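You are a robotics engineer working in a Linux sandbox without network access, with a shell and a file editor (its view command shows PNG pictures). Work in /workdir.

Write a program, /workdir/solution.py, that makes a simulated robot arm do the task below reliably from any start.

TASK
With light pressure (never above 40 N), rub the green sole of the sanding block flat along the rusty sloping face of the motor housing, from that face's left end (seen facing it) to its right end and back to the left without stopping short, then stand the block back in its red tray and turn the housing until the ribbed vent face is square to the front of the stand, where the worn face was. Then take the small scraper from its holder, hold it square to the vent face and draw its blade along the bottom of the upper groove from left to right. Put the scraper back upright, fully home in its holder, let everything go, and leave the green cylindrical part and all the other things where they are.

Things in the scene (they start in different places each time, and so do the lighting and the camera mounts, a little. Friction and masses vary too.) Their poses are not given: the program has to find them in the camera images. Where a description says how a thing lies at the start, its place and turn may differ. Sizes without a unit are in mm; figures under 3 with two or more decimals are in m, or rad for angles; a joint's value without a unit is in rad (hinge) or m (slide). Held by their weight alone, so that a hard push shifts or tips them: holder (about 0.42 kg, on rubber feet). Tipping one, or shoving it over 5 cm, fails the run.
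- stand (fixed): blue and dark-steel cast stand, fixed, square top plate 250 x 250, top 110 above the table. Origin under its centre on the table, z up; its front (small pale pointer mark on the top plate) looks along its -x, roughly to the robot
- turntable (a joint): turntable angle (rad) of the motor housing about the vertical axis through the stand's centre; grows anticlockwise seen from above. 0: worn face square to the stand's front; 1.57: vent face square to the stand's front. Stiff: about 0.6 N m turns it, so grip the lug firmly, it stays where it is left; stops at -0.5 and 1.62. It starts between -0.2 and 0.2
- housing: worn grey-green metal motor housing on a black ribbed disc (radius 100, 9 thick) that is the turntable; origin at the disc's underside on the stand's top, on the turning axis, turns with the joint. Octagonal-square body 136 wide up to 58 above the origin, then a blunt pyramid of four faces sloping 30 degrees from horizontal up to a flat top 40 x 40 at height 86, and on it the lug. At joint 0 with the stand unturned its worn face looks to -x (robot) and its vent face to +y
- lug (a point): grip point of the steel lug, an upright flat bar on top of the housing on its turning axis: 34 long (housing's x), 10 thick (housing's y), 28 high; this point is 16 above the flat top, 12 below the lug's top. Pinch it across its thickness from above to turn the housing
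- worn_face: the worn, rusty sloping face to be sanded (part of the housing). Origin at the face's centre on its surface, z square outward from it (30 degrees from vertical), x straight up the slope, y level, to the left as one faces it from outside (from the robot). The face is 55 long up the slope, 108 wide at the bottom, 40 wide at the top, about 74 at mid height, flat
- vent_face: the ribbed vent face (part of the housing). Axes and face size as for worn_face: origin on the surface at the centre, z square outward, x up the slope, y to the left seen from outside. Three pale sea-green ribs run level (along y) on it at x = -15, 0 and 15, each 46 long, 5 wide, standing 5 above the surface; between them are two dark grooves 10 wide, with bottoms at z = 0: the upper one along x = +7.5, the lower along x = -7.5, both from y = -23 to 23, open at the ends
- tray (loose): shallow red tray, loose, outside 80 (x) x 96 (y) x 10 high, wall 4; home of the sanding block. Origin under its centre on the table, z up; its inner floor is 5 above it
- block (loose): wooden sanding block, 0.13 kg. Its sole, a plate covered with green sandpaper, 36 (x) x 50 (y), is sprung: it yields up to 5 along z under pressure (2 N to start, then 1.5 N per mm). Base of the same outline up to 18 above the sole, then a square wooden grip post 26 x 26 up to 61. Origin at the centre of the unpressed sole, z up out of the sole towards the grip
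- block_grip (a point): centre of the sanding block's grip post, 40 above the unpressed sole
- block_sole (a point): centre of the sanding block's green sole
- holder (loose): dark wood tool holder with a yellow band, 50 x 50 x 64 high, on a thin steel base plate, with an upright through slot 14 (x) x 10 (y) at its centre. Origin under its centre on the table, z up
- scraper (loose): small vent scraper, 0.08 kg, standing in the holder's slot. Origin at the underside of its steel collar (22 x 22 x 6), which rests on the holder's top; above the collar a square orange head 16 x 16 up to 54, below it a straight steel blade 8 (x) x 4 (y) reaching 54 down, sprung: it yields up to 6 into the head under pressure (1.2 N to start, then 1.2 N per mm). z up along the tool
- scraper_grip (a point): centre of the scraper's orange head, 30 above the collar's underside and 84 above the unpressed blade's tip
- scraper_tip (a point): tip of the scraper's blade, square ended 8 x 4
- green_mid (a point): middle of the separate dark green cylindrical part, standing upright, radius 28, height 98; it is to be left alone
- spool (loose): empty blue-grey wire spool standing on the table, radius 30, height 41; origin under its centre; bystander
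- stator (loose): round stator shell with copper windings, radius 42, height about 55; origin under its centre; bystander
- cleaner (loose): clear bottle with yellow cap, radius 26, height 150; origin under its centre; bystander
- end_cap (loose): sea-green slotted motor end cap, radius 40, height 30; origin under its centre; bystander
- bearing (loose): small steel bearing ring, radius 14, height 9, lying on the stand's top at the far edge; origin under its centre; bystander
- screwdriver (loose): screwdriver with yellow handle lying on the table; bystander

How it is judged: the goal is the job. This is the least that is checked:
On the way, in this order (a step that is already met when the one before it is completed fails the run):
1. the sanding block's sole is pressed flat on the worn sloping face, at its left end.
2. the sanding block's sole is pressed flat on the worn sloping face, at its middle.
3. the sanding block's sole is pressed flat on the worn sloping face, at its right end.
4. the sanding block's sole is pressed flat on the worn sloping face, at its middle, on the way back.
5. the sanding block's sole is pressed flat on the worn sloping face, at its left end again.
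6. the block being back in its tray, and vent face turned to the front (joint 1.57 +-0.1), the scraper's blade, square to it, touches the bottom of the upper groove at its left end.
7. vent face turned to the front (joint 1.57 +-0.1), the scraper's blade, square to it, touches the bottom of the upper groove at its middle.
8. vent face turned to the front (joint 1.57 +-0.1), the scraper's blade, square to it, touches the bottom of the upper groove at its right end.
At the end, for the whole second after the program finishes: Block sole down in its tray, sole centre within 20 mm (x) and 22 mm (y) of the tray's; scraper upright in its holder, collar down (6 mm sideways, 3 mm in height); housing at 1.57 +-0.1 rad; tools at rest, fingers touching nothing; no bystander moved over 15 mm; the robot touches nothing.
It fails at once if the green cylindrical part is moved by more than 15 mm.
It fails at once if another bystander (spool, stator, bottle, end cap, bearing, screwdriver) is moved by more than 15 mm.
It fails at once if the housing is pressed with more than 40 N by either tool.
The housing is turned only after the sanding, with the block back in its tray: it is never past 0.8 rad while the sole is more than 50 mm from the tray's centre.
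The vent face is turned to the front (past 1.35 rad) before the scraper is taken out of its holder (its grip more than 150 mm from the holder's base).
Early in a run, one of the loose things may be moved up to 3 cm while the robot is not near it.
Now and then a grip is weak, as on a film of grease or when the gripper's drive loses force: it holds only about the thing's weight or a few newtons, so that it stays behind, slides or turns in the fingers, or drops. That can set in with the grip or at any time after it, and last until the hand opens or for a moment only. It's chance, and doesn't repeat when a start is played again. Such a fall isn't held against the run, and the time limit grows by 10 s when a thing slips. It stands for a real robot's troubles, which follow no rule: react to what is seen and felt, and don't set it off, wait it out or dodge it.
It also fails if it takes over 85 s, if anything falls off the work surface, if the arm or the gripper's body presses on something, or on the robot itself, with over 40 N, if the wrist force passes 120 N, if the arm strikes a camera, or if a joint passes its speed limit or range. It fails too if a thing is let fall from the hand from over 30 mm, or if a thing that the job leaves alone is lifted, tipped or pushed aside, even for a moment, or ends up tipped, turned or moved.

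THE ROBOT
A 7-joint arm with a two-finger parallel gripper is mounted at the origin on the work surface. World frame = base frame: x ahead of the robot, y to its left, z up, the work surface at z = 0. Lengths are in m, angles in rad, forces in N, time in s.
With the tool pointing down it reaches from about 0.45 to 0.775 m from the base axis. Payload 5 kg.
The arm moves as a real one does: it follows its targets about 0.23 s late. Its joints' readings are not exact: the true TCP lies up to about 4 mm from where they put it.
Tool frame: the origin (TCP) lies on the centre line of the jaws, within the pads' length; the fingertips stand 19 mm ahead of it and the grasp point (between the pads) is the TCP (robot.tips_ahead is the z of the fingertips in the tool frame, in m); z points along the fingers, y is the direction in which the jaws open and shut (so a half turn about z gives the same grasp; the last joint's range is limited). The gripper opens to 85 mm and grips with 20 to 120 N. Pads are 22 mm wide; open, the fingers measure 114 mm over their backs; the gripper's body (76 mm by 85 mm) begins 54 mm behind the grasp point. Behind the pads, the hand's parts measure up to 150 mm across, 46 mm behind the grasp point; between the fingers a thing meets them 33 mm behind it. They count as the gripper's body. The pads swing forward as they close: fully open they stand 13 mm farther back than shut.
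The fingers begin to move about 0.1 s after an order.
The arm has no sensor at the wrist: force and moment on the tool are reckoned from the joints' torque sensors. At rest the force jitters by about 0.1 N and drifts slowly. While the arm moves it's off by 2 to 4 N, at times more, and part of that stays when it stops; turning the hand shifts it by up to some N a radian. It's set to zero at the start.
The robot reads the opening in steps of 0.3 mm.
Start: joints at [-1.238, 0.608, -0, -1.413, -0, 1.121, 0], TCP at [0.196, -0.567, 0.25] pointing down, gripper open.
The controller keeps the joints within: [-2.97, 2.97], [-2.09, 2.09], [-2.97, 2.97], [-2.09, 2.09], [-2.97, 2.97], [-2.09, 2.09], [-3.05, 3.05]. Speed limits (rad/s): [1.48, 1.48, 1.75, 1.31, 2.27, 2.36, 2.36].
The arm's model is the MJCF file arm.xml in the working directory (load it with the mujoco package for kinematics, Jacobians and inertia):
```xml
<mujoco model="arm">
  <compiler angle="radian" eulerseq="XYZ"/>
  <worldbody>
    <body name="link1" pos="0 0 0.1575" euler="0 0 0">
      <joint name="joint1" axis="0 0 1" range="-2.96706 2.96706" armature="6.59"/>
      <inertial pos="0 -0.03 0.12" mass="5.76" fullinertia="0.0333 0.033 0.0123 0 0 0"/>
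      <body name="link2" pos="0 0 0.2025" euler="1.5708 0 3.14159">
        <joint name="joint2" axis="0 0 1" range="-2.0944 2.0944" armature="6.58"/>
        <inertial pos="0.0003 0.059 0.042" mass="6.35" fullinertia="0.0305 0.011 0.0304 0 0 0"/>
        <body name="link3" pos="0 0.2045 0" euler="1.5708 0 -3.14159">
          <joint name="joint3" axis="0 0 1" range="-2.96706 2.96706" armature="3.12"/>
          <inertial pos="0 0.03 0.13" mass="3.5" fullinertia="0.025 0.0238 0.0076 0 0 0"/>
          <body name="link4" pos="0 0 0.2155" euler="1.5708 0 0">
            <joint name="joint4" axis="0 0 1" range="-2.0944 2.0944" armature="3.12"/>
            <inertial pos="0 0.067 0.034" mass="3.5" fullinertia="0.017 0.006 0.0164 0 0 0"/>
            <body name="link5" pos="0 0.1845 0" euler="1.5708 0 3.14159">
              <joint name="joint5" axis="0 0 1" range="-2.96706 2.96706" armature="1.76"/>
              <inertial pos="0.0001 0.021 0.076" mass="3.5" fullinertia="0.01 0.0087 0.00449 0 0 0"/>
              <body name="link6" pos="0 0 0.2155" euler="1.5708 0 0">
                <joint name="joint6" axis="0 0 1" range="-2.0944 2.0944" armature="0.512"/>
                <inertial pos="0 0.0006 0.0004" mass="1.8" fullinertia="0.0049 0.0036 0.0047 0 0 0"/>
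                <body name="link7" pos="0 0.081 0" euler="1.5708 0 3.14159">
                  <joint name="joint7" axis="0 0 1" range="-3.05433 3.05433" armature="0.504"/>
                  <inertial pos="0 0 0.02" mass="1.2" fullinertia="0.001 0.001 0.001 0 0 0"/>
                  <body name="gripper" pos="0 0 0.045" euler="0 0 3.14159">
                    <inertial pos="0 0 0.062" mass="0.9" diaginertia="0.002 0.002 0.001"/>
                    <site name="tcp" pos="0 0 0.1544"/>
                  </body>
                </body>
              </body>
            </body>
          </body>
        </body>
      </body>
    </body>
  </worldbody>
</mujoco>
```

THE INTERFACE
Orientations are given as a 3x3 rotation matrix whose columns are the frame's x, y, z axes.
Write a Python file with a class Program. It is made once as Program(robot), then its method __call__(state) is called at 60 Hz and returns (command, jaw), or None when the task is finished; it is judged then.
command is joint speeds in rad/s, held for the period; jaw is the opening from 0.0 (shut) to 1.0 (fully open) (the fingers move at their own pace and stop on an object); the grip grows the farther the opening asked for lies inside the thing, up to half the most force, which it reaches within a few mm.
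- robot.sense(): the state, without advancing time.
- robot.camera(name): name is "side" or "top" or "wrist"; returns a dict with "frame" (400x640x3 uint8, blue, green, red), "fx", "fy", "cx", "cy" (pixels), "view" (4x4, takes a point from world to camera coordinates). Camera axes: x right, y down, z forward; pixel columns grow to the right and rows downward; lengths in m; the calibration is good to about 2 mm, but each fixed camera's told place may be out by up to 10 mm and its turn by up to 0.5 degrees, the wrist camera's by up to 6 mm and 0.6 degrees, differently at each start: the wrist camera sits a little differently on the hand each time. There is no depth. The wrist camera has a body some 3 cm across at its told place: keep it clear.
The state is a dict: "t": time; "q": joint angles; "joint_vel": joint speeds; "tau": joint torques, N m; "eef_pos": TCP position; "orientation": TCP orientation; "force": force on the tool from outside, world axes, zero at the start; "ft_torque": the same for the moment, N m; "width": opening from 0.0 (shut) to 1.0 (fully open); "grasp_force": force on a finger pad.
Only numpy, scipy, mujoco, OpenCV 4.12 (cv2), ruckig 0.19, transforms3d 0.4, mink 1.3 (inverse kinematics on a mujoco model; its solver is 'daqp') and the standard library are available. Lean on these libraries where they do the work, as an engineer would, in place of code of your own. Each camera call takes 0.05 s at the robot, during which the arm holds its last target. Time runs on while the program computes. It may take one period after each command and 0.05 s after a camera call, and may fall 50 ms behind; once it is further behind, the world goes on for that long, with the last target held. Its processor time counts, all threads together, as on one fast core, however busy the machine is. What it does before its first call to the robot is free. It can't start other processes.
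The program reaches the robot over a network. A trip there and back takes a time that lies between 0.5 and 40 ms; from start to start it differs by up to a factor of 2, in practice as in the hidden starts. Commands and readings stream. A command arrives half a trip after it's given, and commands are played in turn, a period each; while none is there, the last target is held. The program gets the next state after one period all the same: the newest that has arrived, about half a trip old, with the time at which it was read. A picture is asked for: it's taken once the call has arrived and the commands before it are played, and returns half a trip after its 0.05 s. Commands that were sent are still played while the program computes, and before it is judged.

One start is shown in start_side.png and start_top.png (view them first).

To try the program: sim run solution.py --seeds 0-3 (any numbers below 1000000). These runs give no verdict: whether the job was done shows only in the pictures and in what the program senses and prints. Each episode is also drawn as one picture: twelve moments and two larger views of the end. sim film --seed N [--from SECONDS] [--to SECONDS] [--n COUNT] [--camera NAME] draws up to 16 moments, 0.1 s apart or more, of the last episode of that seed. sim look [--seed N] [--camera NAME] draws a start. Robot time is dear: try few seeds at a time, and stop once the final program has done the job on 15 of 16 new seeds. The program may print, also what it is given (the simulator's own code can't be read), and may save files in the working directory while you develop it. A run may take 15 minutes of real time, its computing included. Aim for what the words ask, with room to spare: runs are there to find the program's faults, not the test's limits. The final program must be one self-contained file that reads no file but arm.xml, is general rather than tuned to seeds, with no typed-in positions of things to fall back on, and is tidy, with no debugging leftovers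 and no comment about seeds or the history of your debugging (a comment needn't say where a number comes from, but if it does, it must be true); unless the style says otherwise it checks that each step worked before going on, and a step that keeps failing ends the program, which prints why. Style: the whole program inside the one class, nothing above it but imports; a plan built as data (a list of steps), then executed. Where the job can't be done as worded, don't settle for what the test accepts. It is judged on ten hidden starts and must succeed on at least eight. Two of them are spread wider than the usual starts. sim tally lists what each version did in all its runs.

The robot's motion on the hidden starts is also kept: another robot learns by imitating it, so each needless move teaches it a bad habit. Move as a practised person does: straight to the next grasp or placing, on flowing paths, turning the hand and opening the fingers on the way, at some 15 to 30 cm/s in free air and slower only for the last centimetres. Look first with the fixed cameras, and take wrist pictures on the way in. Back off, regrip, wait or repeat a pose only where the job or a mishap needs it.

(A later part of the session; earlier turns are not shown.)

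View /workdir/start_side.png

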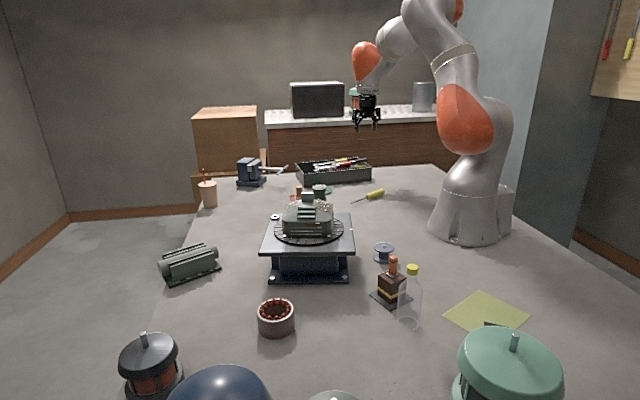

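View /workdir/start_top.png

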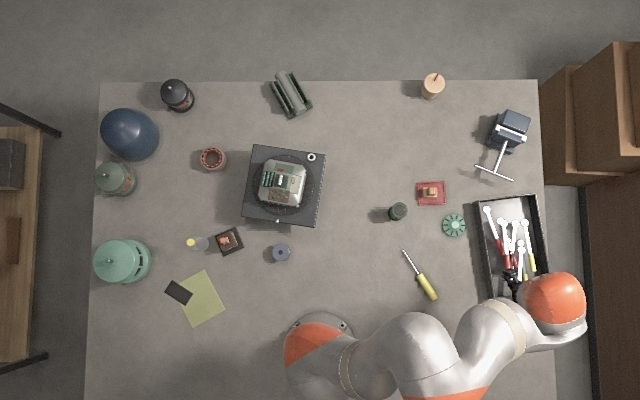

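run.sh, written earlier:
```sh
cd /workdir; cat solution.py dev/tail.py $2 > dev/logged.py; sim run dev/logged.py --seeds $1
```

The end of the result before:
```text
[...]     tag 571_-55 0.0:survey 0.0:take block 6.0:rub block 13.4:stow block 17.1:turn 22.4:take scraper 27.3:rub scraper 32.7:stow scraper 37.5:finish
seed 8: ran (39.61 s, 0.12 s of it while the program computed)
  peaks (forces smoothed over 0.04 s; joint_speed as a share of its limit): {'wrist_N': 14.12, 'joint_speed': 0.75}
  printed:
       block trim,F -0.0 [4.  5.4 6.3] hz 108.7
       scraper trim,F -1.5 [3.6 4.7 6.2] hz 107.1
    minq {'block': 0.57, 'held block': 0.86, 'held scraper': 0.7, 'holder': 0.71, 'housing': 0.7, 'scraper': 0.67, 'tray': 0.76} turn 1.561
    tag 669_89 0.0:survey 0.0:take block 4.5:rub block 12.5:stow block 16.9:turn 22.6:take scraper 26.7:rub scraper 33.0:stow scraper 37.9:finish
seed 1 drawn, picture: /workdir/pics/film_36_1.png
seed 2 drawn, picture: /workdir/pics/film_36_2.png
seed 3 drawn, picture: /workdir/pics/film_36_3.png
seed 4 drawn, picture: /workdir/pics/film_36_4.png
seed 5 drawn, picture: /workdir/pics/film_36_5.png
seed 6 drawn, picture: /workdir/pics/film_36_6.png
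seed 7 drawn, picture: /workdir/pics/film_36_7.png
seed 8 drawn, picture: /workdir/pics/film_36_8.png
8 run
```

```bash
cd /workdir; python dev/show.py 612_-6 0 56
```

View /workdir/pics/a.png

View /workdir/pics/b.png

```text
  0.0 +0.00 survey        pads     q=0.73 [ 199.  -572.8  251. ] -1.238 
  0.0 +0.00 survey        stand    q=1.00 [611.8  -6.  110. ] -0.100 
  0.0 +0.00 survey        tray     q=0.46 [ 643.6 -289.5    0. ] -0.419 
  0.0 +0.00 survey        holder   q=0.88 [395.9 296.    0. ] -0.062 
  2.0 +0.12 take block    tray     q=0.88 [ 640.1 -291.3   -1.5] -0.420 
  2.0 +0.21 take block    block    q=0.74 [ 635.8 -290.1   43.4] -0.317 
  2.9 +0.11 take block    tray     q=0.86 [ 639.7 -290.5   -2.5] -0.423 
  2.9 +0.14 take block    block    q=0.64 [ 637.  -287.9   42.4] -0.259 
  5.9 +0.11 rub block     held block q=0.80 [ 616.6 -147.2  252.1] -0.202 grip [ 1.2 -0.   2.9] pitch 15.1
  5.9 +0.33 rub block     housing  q=0.53 [612.  -10.3 108. ] -0.292 
  6.7 +0.12 rub block     held block q=0.84 [546.   20.3 272.7] -0.245 grip [1.2 0.  2.9] pitch 15.1
  6.7 +0.18 rub block     housing  q=0.91 [608.9  -9.6 102.9] -0.285 
 13.1 +0.11 rub block     held block q=0.83 [545.6  42.3 229.4] -0.285 grip [1.3 0.  2.9] pitch 15.1
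 14.6 +0.12 stow block    held block q=0.83 [ 631.8 -192.1  237.7] -0.391 grip [1.3 0.  2.9] pitch 15.0
 14.6 +0.23 stow block    tray     q=0.84 [ 642.9 -288.1   -2.1] -0.419 
 15.4 +0.12 stow block    held block q=0.88 [ 643.2 -288.3  110.4] -0.419 grip [1.4 0.  2.9] pitch 15.0
 15.4 +0.15 stow block    tray     q=0.49 [ 644.  -291.1   -1.1] -0.420 
 15.8 +0.11 stow block    held block q=0.84 [ 643.  -288.2   76.4] -0.419 grip [1.4 0.  2.9] pitch 14.9
 15.8 +0.24 stow block    tray     q=0.66 [ 640.7 -289.3   -1.3] -0.423 
 17.4 +0.12 stow block    tray     q=0.71 [ 643.5 -291.4   -3.1] -0.421 
 17.4 +0.19 stow block    block    q=0.76 [ 640.4 -291.4   41.8] -0.430 
 18.9 +0.21 turn          housing  q=0.87 [608.4  -5.2 102.1] -0.293 
 19.2 +0.12 turn          housing  q=0.76 [608.4  -7.2 103.8] -0.305 
 22.3 +0.17 turn          housing  q=0.96 [612.4  -8.5 103.5] 1.090 
 23.4 +0.12 turn          housing  q=0.91 [613.5  -7.9 103.9] 1.468 
 25.7 +0.14 take scraper  holder   q=0.80 [389.2 294.9  -0.4] -0.084 
 25.7 +0.17 take scraper  scraper  q=0.71 [389.3 295.7  93.6] -0.267 
 26.4 +0.13 take scraper  holder   q=0.90 [388.2 295.   -0.9] -0.072 
 26.4 +0.18 take scraper  scraper  q=0.56 [388.3 295.   93. ] -0.063 
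 29.9 +0.11 rub scraper   held scraper q=0.32 [489.2 113.4 289.1] 1.029 grip [0.7 0.  3. ] pitch 15.0
 29.9 +0.28 rub scraper   housing  q=0.77 [607.3  -8.8 105. ] 1.467 
 30.2 +0.13 rub scraper   held scraper q=0.37 [503.6  53.3 300.1] 1.340 grip [0.7 0.  3. ] pitch 14.9
 30.2 +0.22 rub scraper   housing  q=0.94 [609.  -10.3 101.8] 1.473 
 33.5 +0.11 stow scraper  held scraper q=0.32 [445.9 218.4 269.1] 0.415 grip [ 0.6 -0.   3. ] pitch 14.8
 33.5 +0.16 stow scraper  holder   q=0.00 [388.2 295.    0. ] -0.272 
 34.1 +0.11 stow scraper  held scraper q=0.24 [388.5 295.5 214.6] -0.071 grip [ 0.8 -0.   3. ] pitch 14.9
 34.4 +0.12 stow scraper  held scraper q=0.32 [388.3 295.2 180.9] -0.072 grip [0.8 0.  3. ] pitch 15.0
 34.4 +0.22 stow scraper  holder   q=0.90 [388.3 294.7  -0.9] -0.073 
 37.1 +0.11 stow scraper  holder   q=0.84 [388.6 295.2  -1.1] -0.065 
 37.1 +0.16 stow scraper  scraper  q=0.79 [387.3 294.8  92.8] -0.072 
 37.5 +0.14 take scraper  holder   q=0.89 [388.4 295.   -1.1] -0.072 
 37.5 +0.17 take scraper  scraper  q=0.56 [386.9 294.8  92.9] -0.074 
 37.7 +0.12 take scraper  holder   q=0.86 [388.2 294.8  -0.6] -0.072 
 37.7 +0.17 take scraper  scraper  q=0.64 [386.3 294.8  93.3] -0.059 
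 41.5 +0.11 rub scraper   held scraper q=0.34 [485.7 110.6 288.3] 1.034 grip [0.7 0.3 2.9] pitch 15.0
 41.5 +0.26 rub scraper   housing  q=0.83 [607.6 -10.8 102.1] 1.461 
 41.8 +0.12 rub scraper   held scraper q=0.52 [499.4  50.3 298.9] 1.345 grip [0.7 0.2 2.9] pitch 15.0
 41.8 +0.18 rub scraper   housing  q=0.92 [609.1 -10.4 101.7] 1.472 
 44.9 +0.11 stow scraper  held scraper q=0.34 [445.8 218.3 269.1] 0.414 grip [0.7 0.  2.9] pitch 14.9
 44.9 +0.16 stow scraper  holder   q=0.00 [388.2 294.8   0. ] -0.272 
 45.5 +0.11 stow scraper  held scraper q=0.23 [388.3 295.3 214.9] -0.071 grip [0.8 0.1 2.9] pitch 15.0
 45.8 +0.12 stow scraper  held scraper q=0.31 [388.2 295.  181.3] -0.072 grip [0.8 0.1 2.9] pitch 15.0
 45.8 +0.20 stow scraper  holder   q=0.87 [387.  295.1  -1. ] -0.071 
 48.5 +0.11 stow scraper  holder   q=0.89 [387.5 295.1  -1. ] -0.066 
 48.5 +0.12 stow scraper  scraper  q=0.00 [387.5 295.1  93. ] -0.066 
 49.0 +0.14 take scraper  holder   q=0.91 [387.1 295.1  -1.2] -0.073 
 49.0 +0.17 take scraper  scraper  q=0.58 [385.6 295.4  92.8] -0.073 
 49.5 +0.12 take scraper  holder   q=0.88 [386.9 295.   -0.8] -0.070 
 49.5 +0.15 take scraper  scraper  q=0.63 [384.6 295.6  93.1] -0.094 
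 51.6 +0.11 stow scraper  held scraper q=0.31 [384.7 296.  126.2] -0.094 grip [0.7 0.1 2.9] pitch 15.0
 51.6 +0.21 stow scraper  holder   q=0.88 [385.  295.6  -1.1] -0.067 
 51.8 +0.12 stow scraper  held scraper q=0.42 [384.7 295.9 148.1] -0.094 grip [ 0.7 -0.   2.9] pitch 14.9
 51.8 +0.15 stow scraper  holder   q=0.92 [385.1 295.5  -1. ] -0.076 
 54.9 +0.11 stow scraper  holder   q=0.85 [385.3 295.5  -0.8] -0.073 
 54.9 +0.14 stow scraper  scraper  q=0.00 [385.3 295.5  93.2] -0.073 
 55.4 +0.19 take scraper  holder   q=0.89 [384.8 295.3  -1.2] -0.073 
 55.4 +0.24 take scraper  scraper  q=0.56 [383.3 295.9  92.7] -0.076 
 55.9 +0.12 take scraper  holder   q=0.88 [384.5 295.4  -1.1] -0.072 
 55.9 +0.17 take scraper  scraper  q=0.53 [383.1 295.7  92.9] -0.087
```

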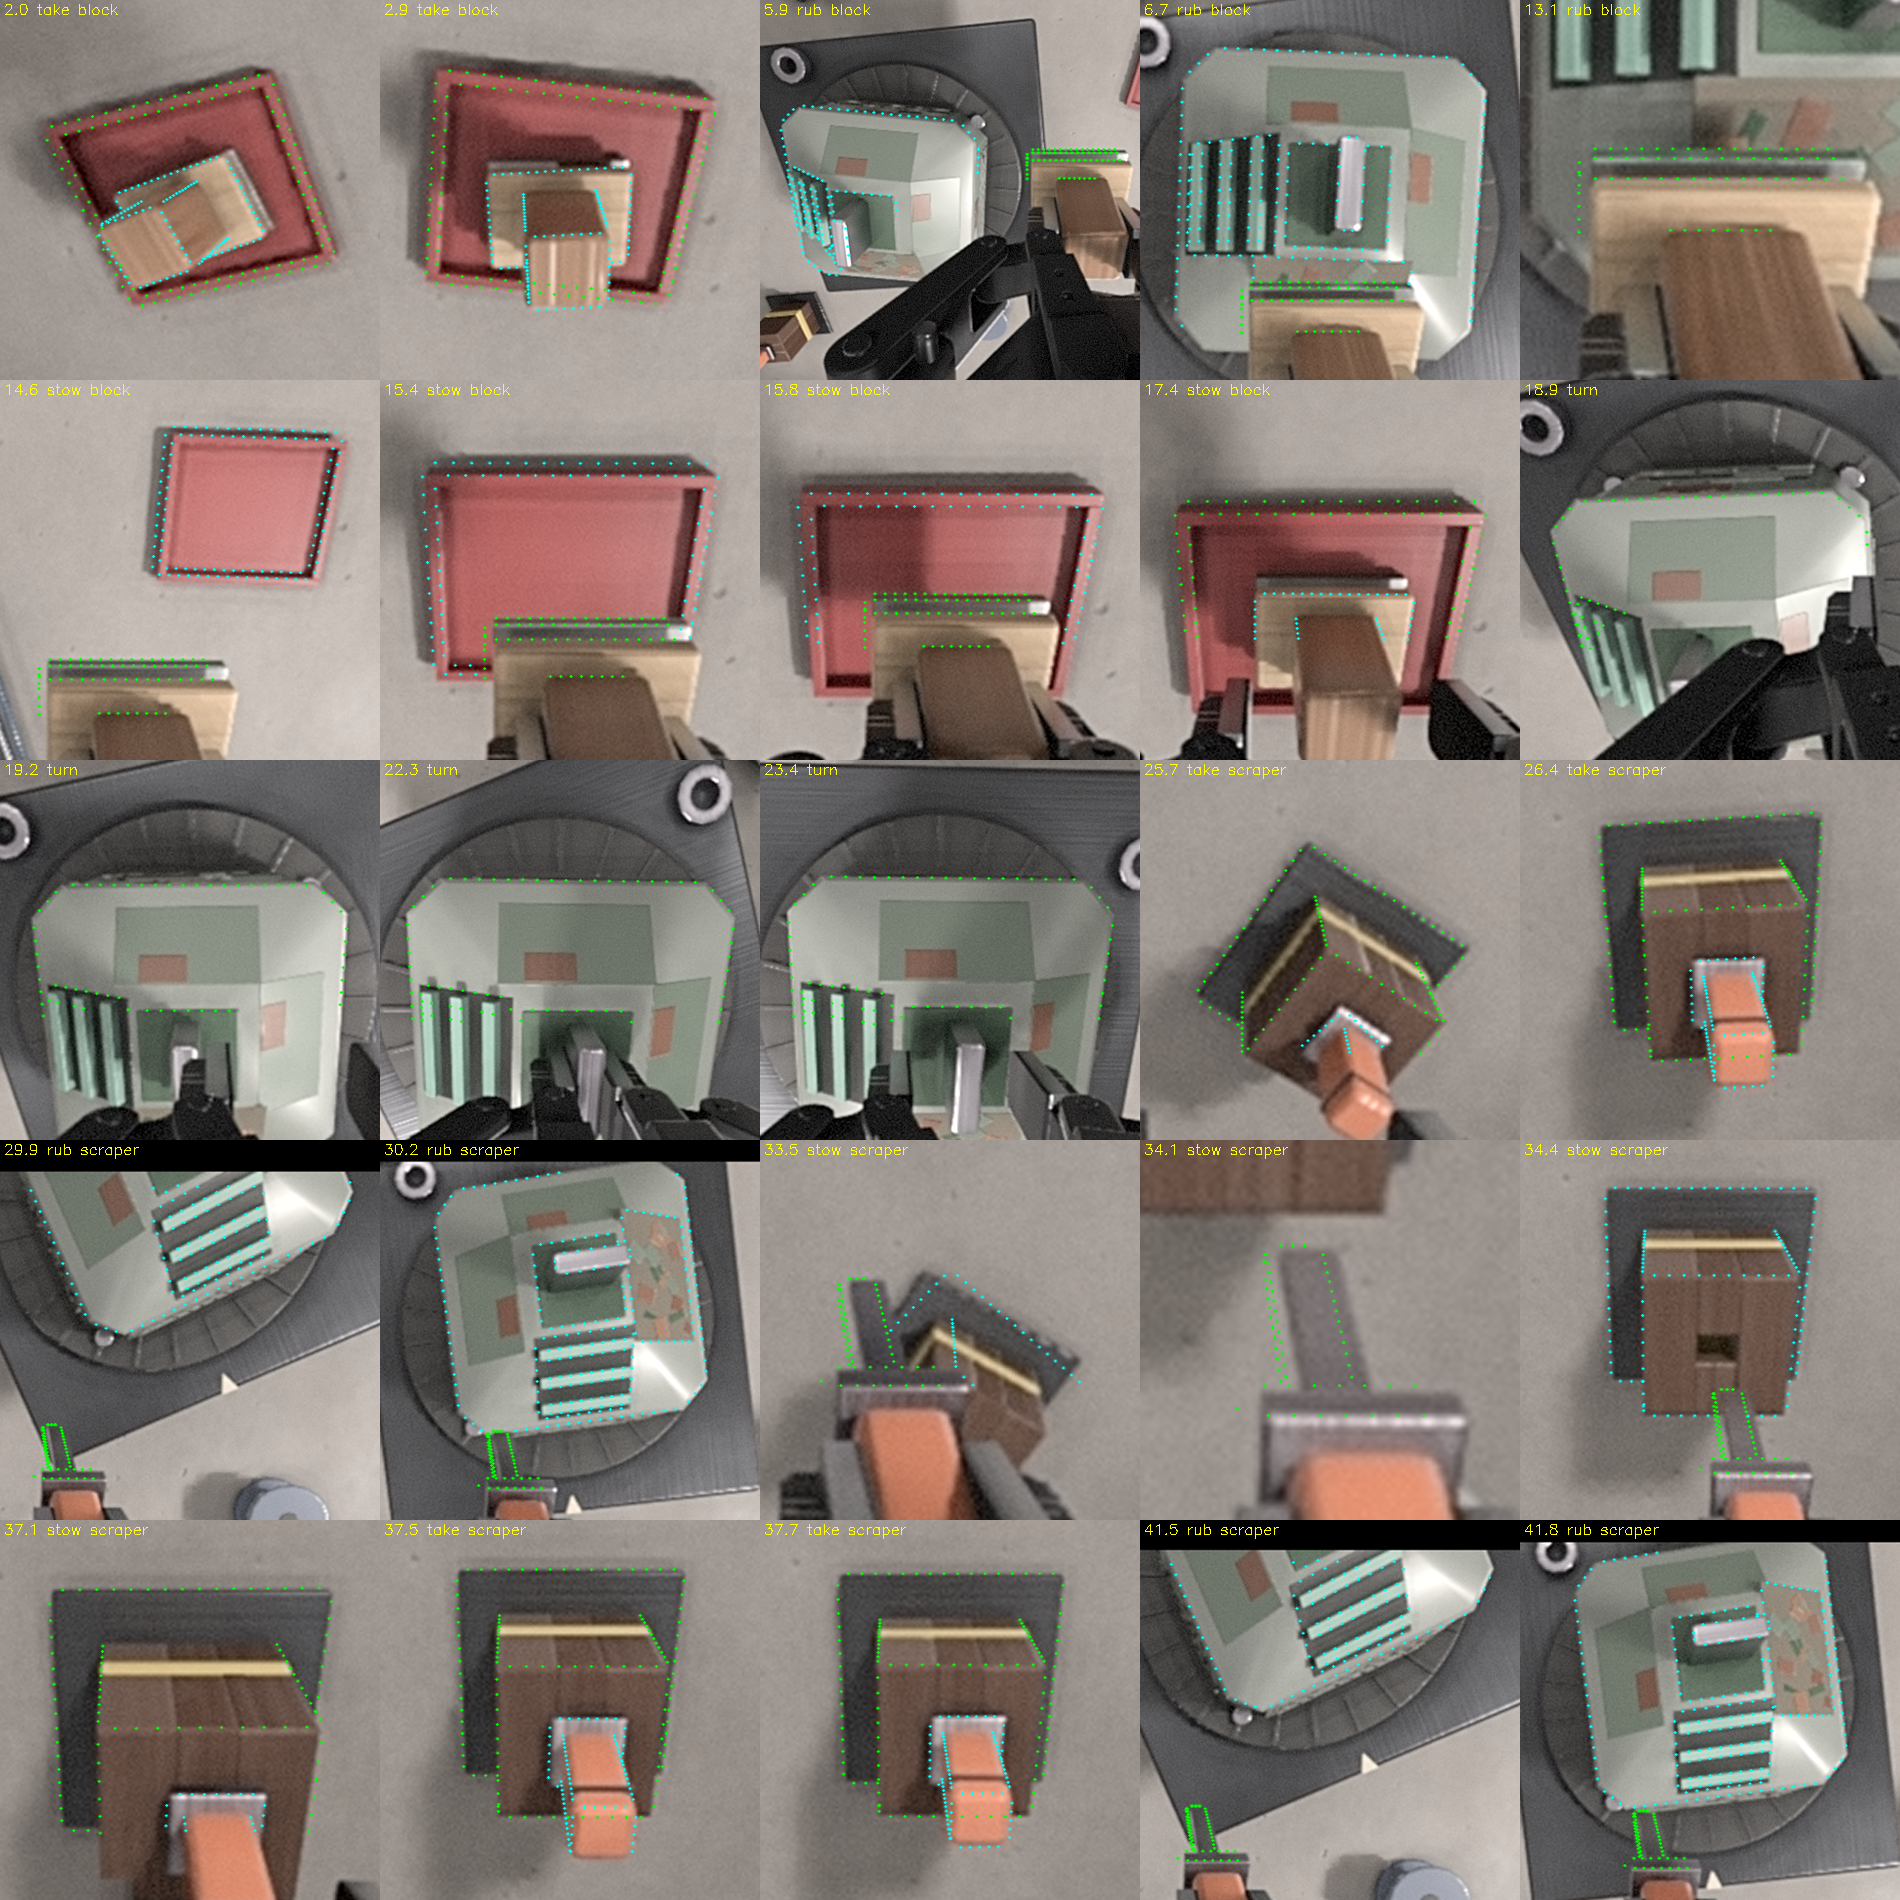

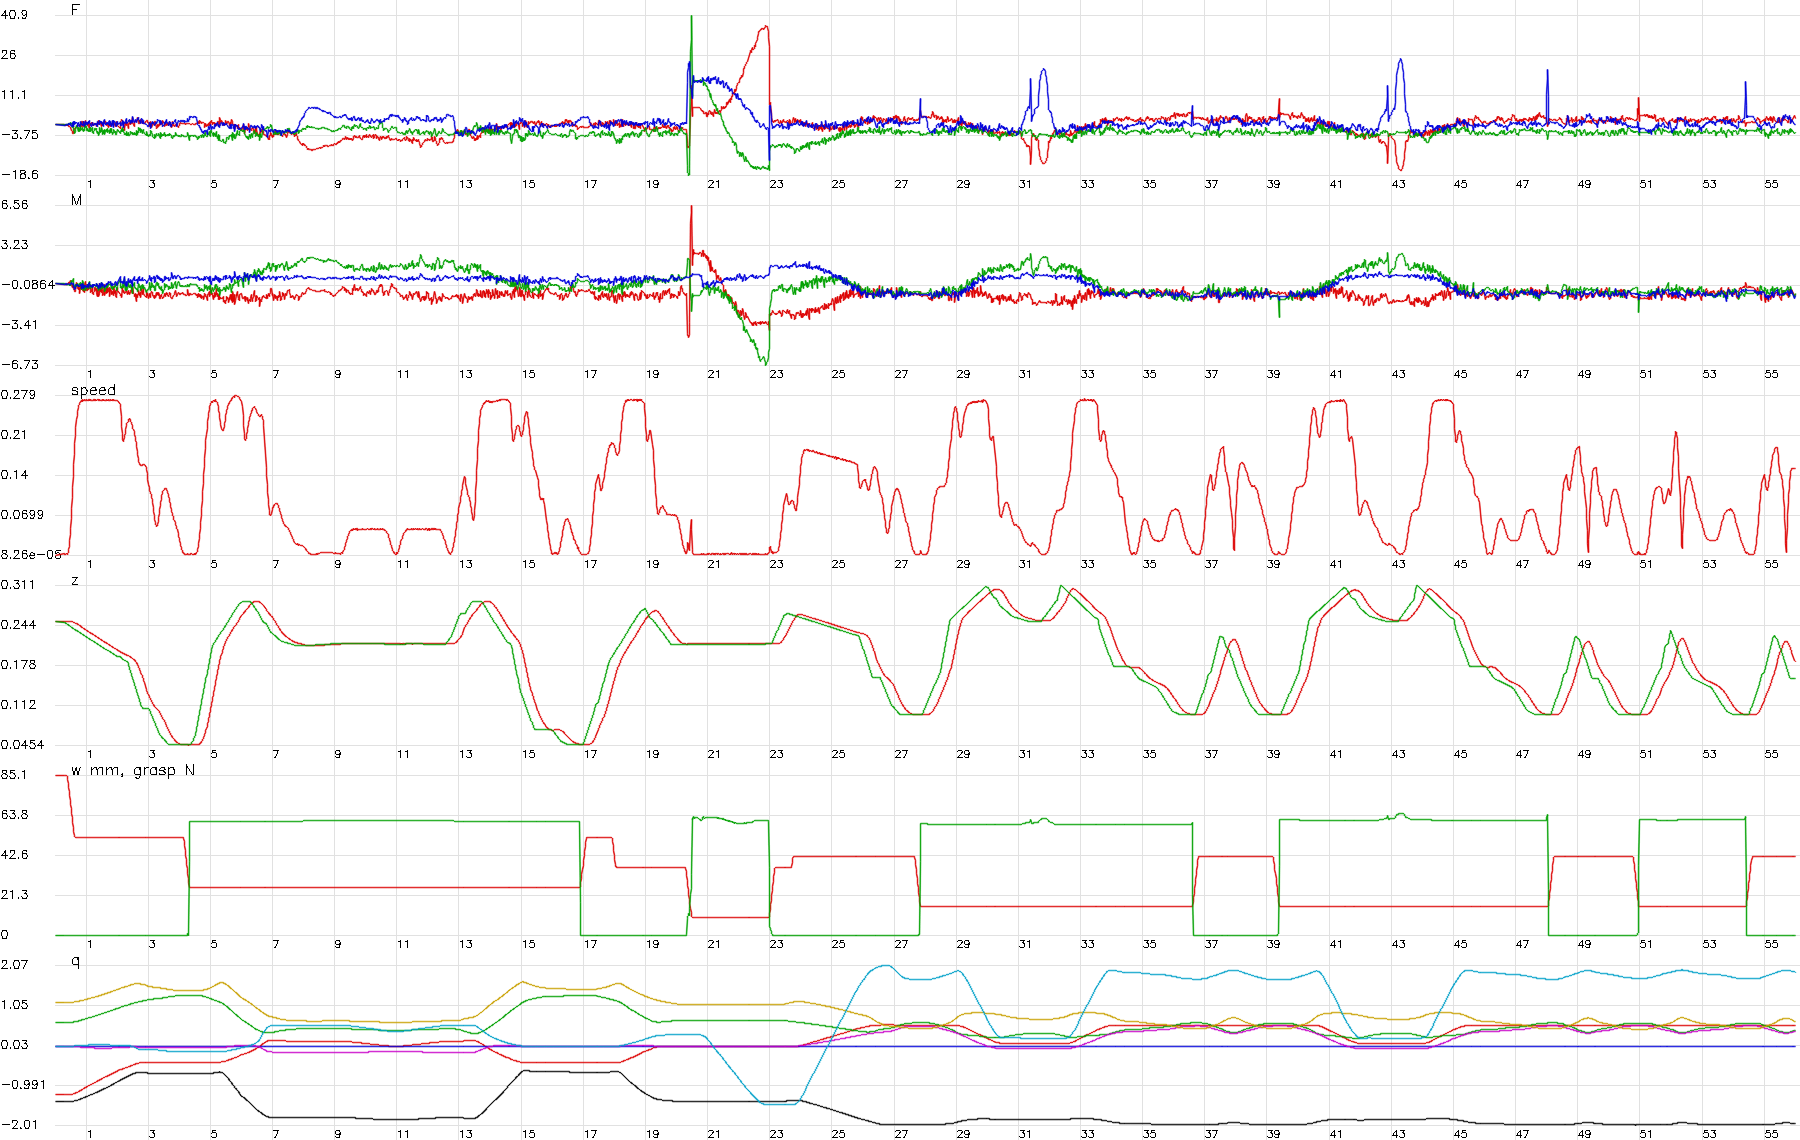

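```bash
cd /workdir; cat > dev/t9.py <<'E'
import sys,glob; sys.path[:0]=['.','dev']
from solution import *; import pickle
np.set_printoptions(precision=2,suppress=True,linewidth=170)
s=Program(None); R={}
for fn in sorted(glob.glob('data/r_*.pkl')):
    if '612_-6' in fn: continue
    D=pickle.load(open(fn,'rb'))
    for f in D['fits'][4:]:
        if f['name'] not in('tray','holder','housing') or f['q']<.68: continue
        p=D['pics'][f['i']]; p['screens']=list(f['screens'])
        T,q=s.complete(s.refine(p,s.shapes[f['name']],f['pose'],(0,0),np.array([.02,.02,.02,.004,.004,.1])))
        eye=np.linalg.inv(p['view'])[2,3]; z0=.11 if f['name']=='housing' else 0; h={'tray':.01,'holder':.03,'housing':.18}[f['name']]
        R.setdefault(f['name'],[]).append((fn,(eye-h)*1000,(T[2,3]-z0)*1000))
        if f['name']=='housing':
            p['screens'].append((s.shapes['housing'].hulls,T)); G=s.frame(T[:3,3],(0,0,s.yaw(p['at']['stand'])))
            S,q=s.complete(s.fit(p,'stand',[s.raised(G,d) for d in (-.004,-.002,0,.002)],.004,[.02,.02,.02,.004,.004,.1]))
            if q>.85 and s.outline(p,s.shapes['stand'],S)[0].sum()>55: R.setdefault('stand',[]).append((fn,(eye-.11)*1000,(S[2,3]-.11)*1000))
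for n,r in R.items():
    fs=sorted({a[0] for a in r}); A=np.array([[a[1]-200]+[a[0]==f for f in fs] for a in r],float); y=np.array([a[2] for a in r]); x=np.linalg.lstsq(A,y,rcond=None)[0]
    print(n,len(r),'range',A[:,0].min().round()+200,A[:,0].max().round()+200,'slope %',(100*x[0]).round(2),'at200',x[1:],x[1:].mean().round(2),'rms',(A@x-y).std().round(2))
E
OMP_NUM_THREADS=1 python dev/t9.py; python dev/show.py 627_-4 3 18 | head -20
```

View /workdir/pics/a.png

View /workdir/pics/b.png

```text
tray 43 range 151.0 355.0 slope % -0.15 at200 [ 0.83  0.17  0.38 -0.64  0.32  0.66 -0.65 -0.49] 0.07 rms 0.71
housing 65 range 159.0 266.0 slope % -1.7 at200 [-1.4  -2.04 -2.12 -1.74 -1.15 -2.13 -2.1  -1.54] -1.78 rms 0.88
stand 31 range 237.0 336.0 slope % -1.49 at200 [-1.63 -2.01 -1.45 -1.12 -2.6  -1.4  -2.57 -0.97] -1.72 rms 0.97
holder 36 range 180.0 412.0 slope % 0.19 at200 [1.56 0.3  0.21 1.37 1.51 0.98 1.27 0.85] 1.0 rms 1.42
  5.5 +0.10 rub block     held block q=0.92 [ 563.5 -161.1  249.6] -0.002 grip [ 0.5 -0.6  3. ] pitch 14.9
  5.5 +0.30 rub block     housing  q=0.82 [628.3  -0.6 110.8] 0.124 
  6.1 +0.12 rub block     held block q=0.77 [544.6  -8.6 271.8] 0.036 grip [ 0.5 -0.6  2.9] pitch 14.9
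  6.1 +0.18 rub block     housing  q=0.91 [625.6  -0.4 107.7] 0.130 
 12.2 +0.12 stow block    held block q=0.48 [ 544.6 -277.2  227.9] 0.146 grip [ 0.6 -0.6  2.9] pitch 14.9
 12.2 +0.21 stow block    tray     q=0.87 [ 501.2 -387.3   -0.6] 0.155 
 13.1 +0.12 stow block    held block q=0.49 [ 501.5 -387.4  112. ] 0.155 grip [ 0.6 -0.7  2.9] pitch 14.9
 13.1 +0.15 stow block    tray     q=0.94 [ 503.8 -387.9   -0.5] 0.151 
 14.6 +0.10 stow block    tray     q=1.00 [ 504.2 -387.9   -0.4] 0.151 
 14.6 +0.15 stow block    block    q=0.70 [ 506.5 -388.6   44.5] 0.142 
 15.1 +0.17 take block    tray     q=0.80 [ 503.7 -387.7   -0.3] 0.151 
 15.1 +0.31 take block    block    q=0.68 [ 503.1 -388.3   44.8] 0.129 
 15.6 +0.10 take block    tray     q=0.84 [ 503.5 -387.7   -0.5] 0.152 
 15.6 +0.15 take block    block    q=0.61 [ 503.2 -388.5   44.6] 0.146
```

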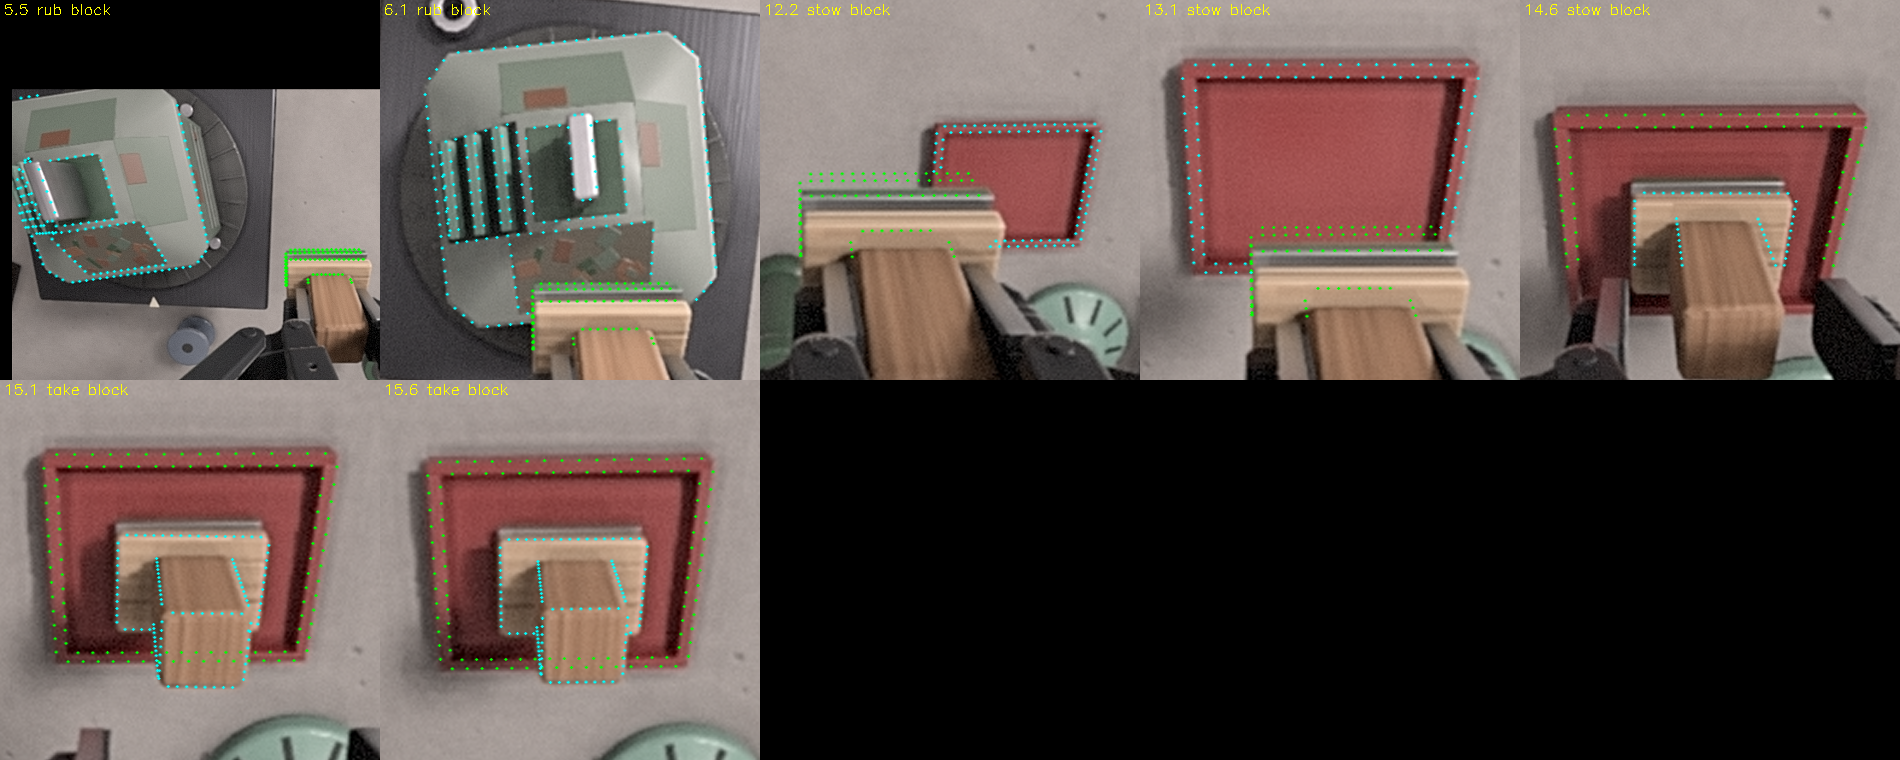

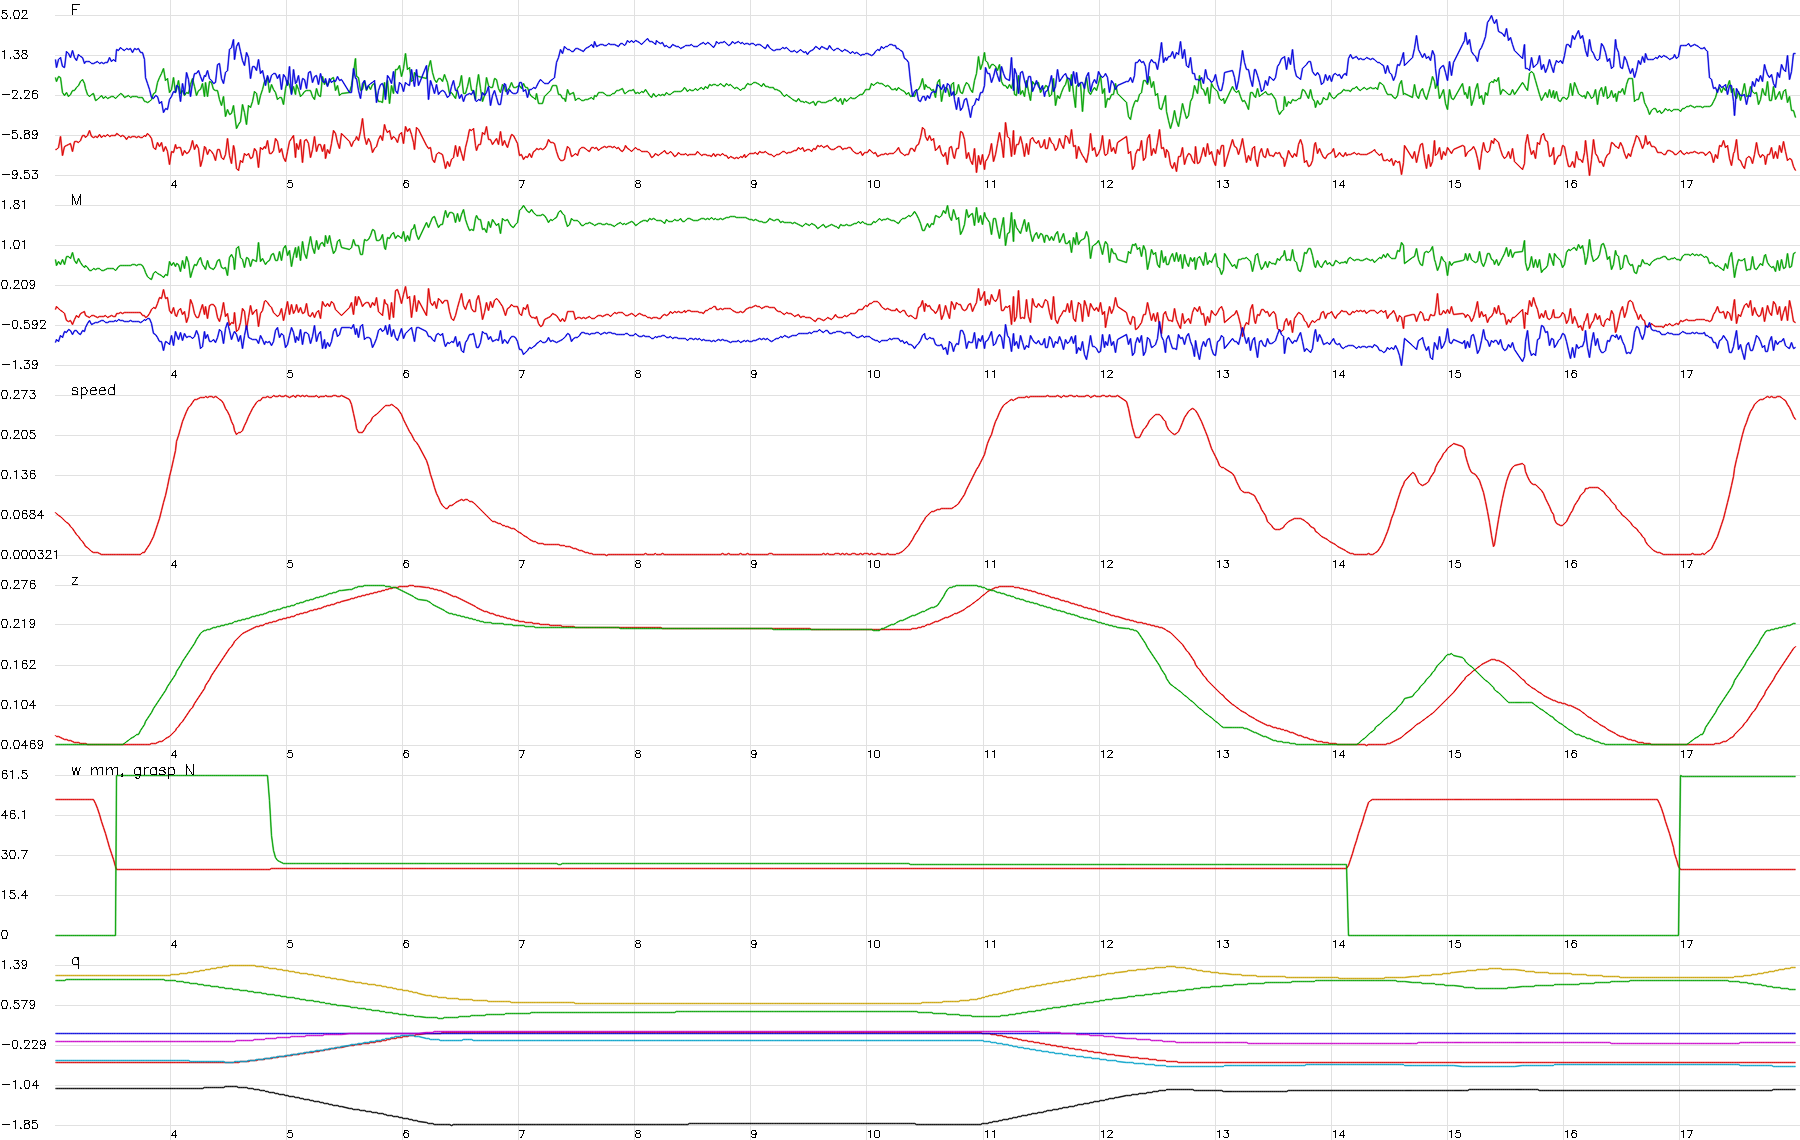

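```bash
cd /workdir; cat > dev/gf.py <<'E'
import pickle,glob,sys,numpy as np,os
for fn in sorted(glob.glob('data/r_*.pkl'),key=os.path.getmtime)[-int(sys.argv[1]):]:
    L=pickle.load(open(fn,'rb'))['log']; out=[];last=None
    for i,l in enumerate(L):
        if l['jaw']>0: last=None; continue
        if l['grasp_force']>1 or last is not None:
            if last is None or abs(l['grasp_force']-last)>8: out.append(('|' if last is None else '')+f"{l['t']:.1f}:{l['grasp_force']:.0f}"); last=l['grasp_force']
    print(fn[7:-4],*out[:40])
E
python dev/gf.py 9; python dev/show.py 629_91 0 20
```

View /workdir/pics/a.png

```text
635_-84 |5.7:62 |20.8:6 20.8:62 |26.6:59
561_-93 |3.4:36 3.4:62 |18.8:30 18.8:62 |25.1:53
629_91 |4.2:37 4.2:61 |19.9:32 19.9:62 |25.5:39 25.6:60
612_-70 |5.8:62 |21.1:10 21.1:62 |27.4:60
680_-9 |3.9:61 |18.6:62 |24.6:60
571_-55 |5.8:1 5.8:36 5.9:61 |19.6:28 19.6:60 |26.7:39 26.7:60
669_89 |4.3:61 |19.8:17 19.8:63 |26.0:4 26.1:59
627_-4 |3.5:61 4.9:52 4.9:38 4.9:30 |17.0:61 |32.6:2 32.6:63 |38.5:60
612_-6 |4.3:1 4.3:39 4.3:60 |20.4:9 20.4:22 20.5:32 20.5:62 |27.9:39 27.9:60 |39.4:1 39.4:37 39.4:61 |50.9:1 51.0:37 51.0:61 |57.4:37 57.4:61 |63.8:37 63.8:61 |78.4:40 78.4:59
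  0.0 +0.00 survey        pads     q=0.96 [ 196.4 -568.2  243.9] -1.234 
  0.0 +0.00 survey        stand    q=0.96 [628.7  91.2 110. ] -0.198 
  0.0 +0.00 survey        tray     q=0.62 [ 545.9 -255.4    0. ] 0.306 
  0.0 +0.00 survey        holder   q=0.87 [483.9 211.6   0. ] -0.075 
  1.8 +0.15 take block    tray     q=0.96 [ 551.1 -256.2    0.1] 0.327 
  1.8 +0.23 take block    block    q=0.89 [ 546.7 -257.    45.1] 0.462 
  2.7 +0.11 take block    tray     q=0.91 [ 550.1 -256.6    0.3] 0.326 
  2.7 +0.16 take block    block    q=0.66 [ 545.8 -256.1   45.3] 0.473 
  6.0 +0.12 rub block     held block q=0.40 [580.5 -57.8 251.8] 0.169 grip [ 1.2 -0.2  2.9] pitch 15.1
  6.0 +0.30 rub block     housing  q=0.83 [635.6  89.7 110. ] -0.153 
  6.7 +0.12 rub block     held block q=0.61 [556.7 109.8 272.5] -0.104 grip [0.8 0.1 2.9] pitch 15.0
  6.7 +0.19 rub block     housing  q=0.92 [633.8  88.6 108. ] -0.152 
 12.2 +0.13 rub block     held block q=0.74 [564.  131.2 234.5] -0.152 grip [0.8 0.5 2.9] pitch 15.0
 13.7 +0.11 stow block    held block q=0.25 [ 576.8 -148.7  231.4] 0.207 grip [1.2 0.4 2.9] pitch 15.1
 14.6 +0.11 stow block    held block q=0.25 [ 550.7 -256.5  113. ] 0.326 grip [1.2 0.4 2.9] pitch 15.1
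 14.9 +0.11 stow block    held block q=0.36 [ 550.6 -256.5   79.1] 0.326 grip [1.2 0.5 2.9] pitch 15.1
 14.9 +0.22 stow block    tray     q=1.00 [ 550.8 -256.8    0.1] 0.328 
 16.6 +0.11 stow block    tray     q=0.95 [ 551.  -256.6    0.2] 0.327 
 16.6 +0.14 stow block    block    q=0.89 [ 552.6 -255.3   45.2] 0.307 
 18.1 +0.21 turn          housing  q=0.78 [635.5  91.2 109.1] -0.153 
 18.6 +0.12 turn          housing  q=0.83 [635.   89.7 109.6] -0.153
```

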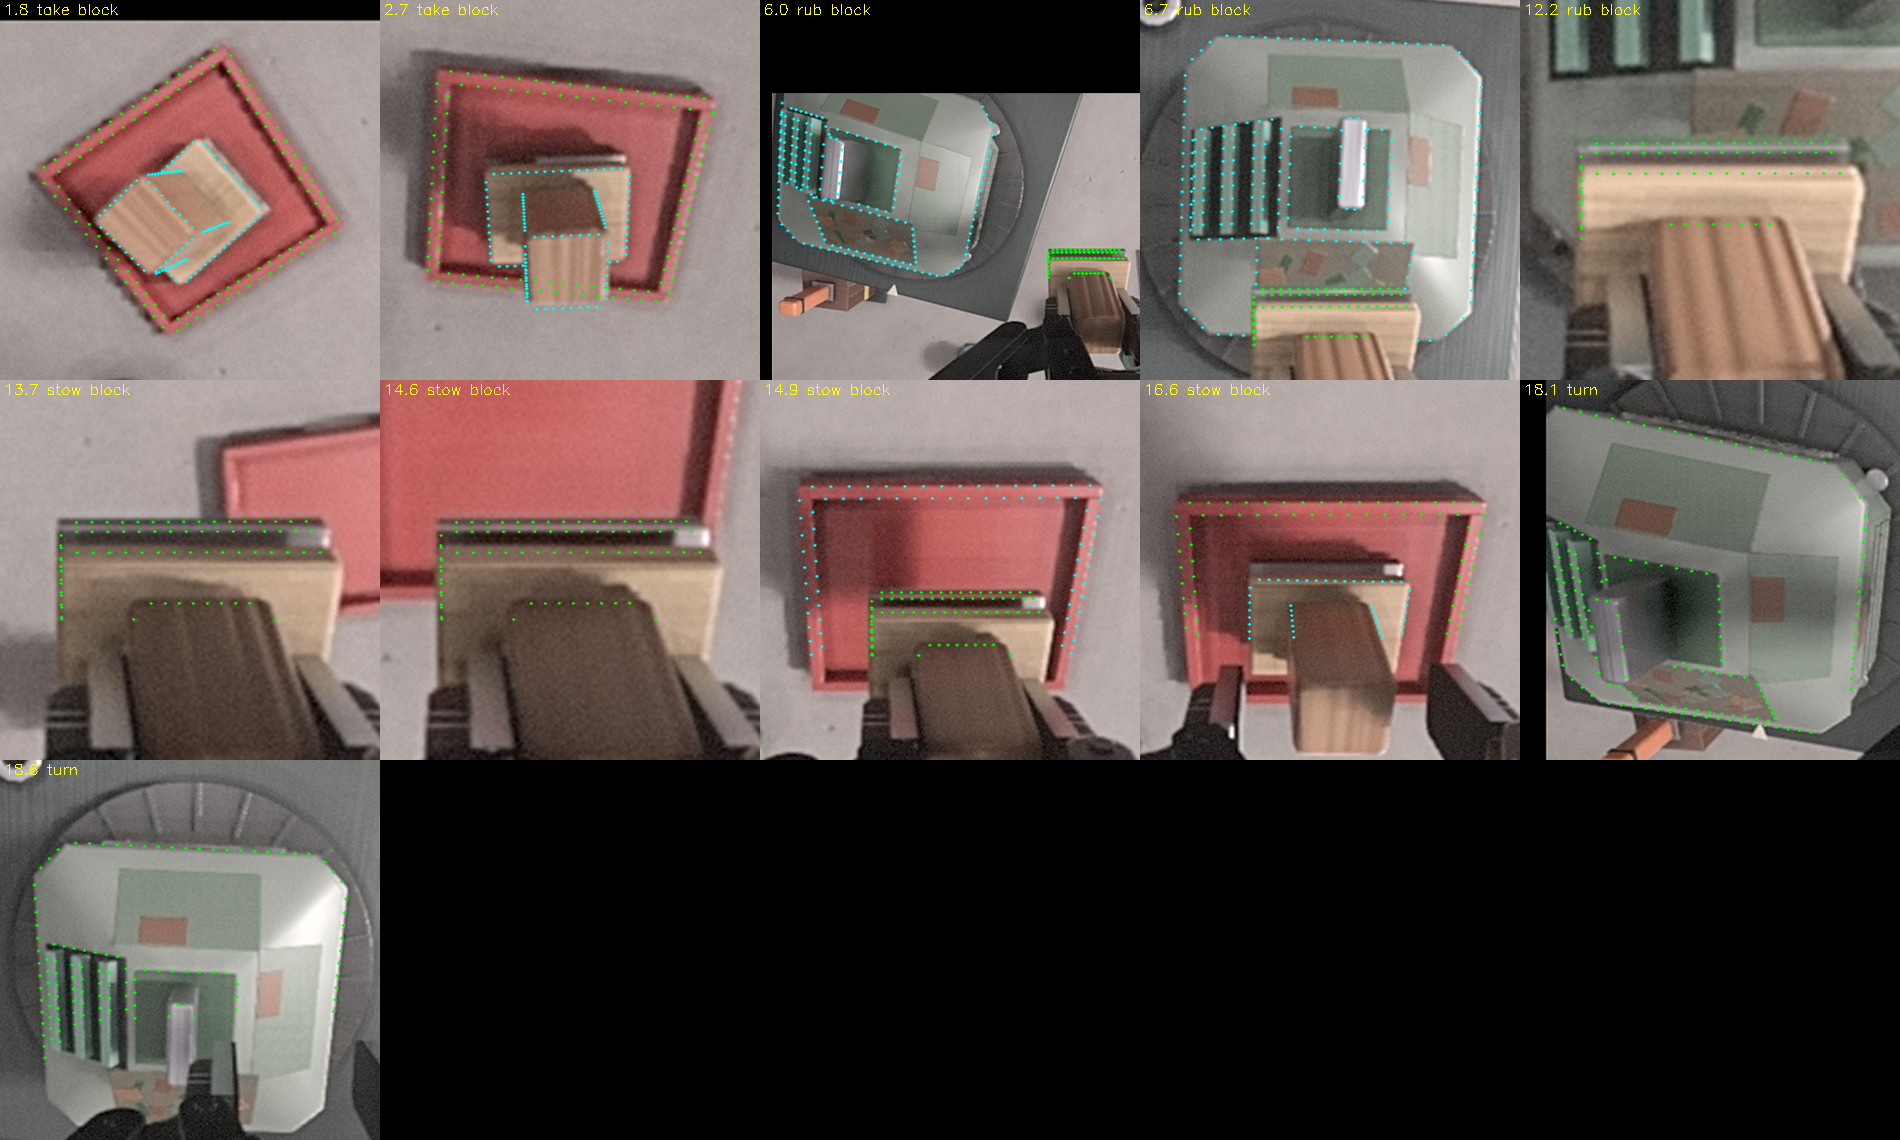

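```bash
cd /workdir; cat > dev/x_grips.py <<'E'
_Q=Program
class Program(_Q):
    def __init__(s,r):
        super().__init__(r); s.plan=[('survey',),('vary','block'),('vary','scraper')]
    def vary(s,name):
        tool=s.tools[name]; grip,quarter=s.choose_grasp(name); s.open_to(tool.thickness+.026)
        above=lambda h,g=None:(lambda:s.raised(s.at[name]@np.linalg.inv((grip if g is None else g)@quarter),h))
        seen=s.watch(s.approach(lambda w:s.see_at_home(name,w),above(.06),name))
        yield from s.travel(above(.13)); yield from s.move(above(.06),.16); yield from s.require(seen,'x')
        for dx,dz,p in [(0,3,15),(0,0,15),(0,9,15),(0,18,15),(0,3,0),(0,3,30),(4,8,-12),(-4,5,42)]:
            g=s.frame((dx/1000,0,0),(0,np.radians(p),0))@s.frame((0,0,dz/1000),(np.pi,0,0))
            yield from s.move(above(0,g),.08); yield from s.settle(.0001)
            for _ in range(10): yield
            yield from s.close(tool.thickness,above(.06)); s.held,s.quarter,s.grip=name,quarter,g; s.step='seated'; s.picture()
            yield from s.move(above(.07,g),.15); yield from s.settle(.002); s.step='lifted'; s.picture()
            yield from s.move(above(0.0003,g),.1); yield from s.settle(.0003); s.held=None
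            yield from s.release(tool.thickness+.026)
        yield from s.move(above(.13),.2)
E
bash dev/run.sh 2 dev/x_grips.py; mv data/r_680_-9.pkl data/g_1.pkl
```

```text
seed 2: ran (70.72 s, 0.2 s of it while the program computed)
  peaks (forces smoothed over 0.04 s; joint_speed as a share of its limit): {'wrist_N': 6.11, 'joint_speed': 0.85}
  printed:
    minq {'block': 0.67, 'holder': 0.76, 'scraper': 0.76, 'tray': 0.88} turn 0.0
    tag 680_-9 0.0:survey
seed 2 drawn, picture: /workdir/pics/film_37_2.png
1 run
```

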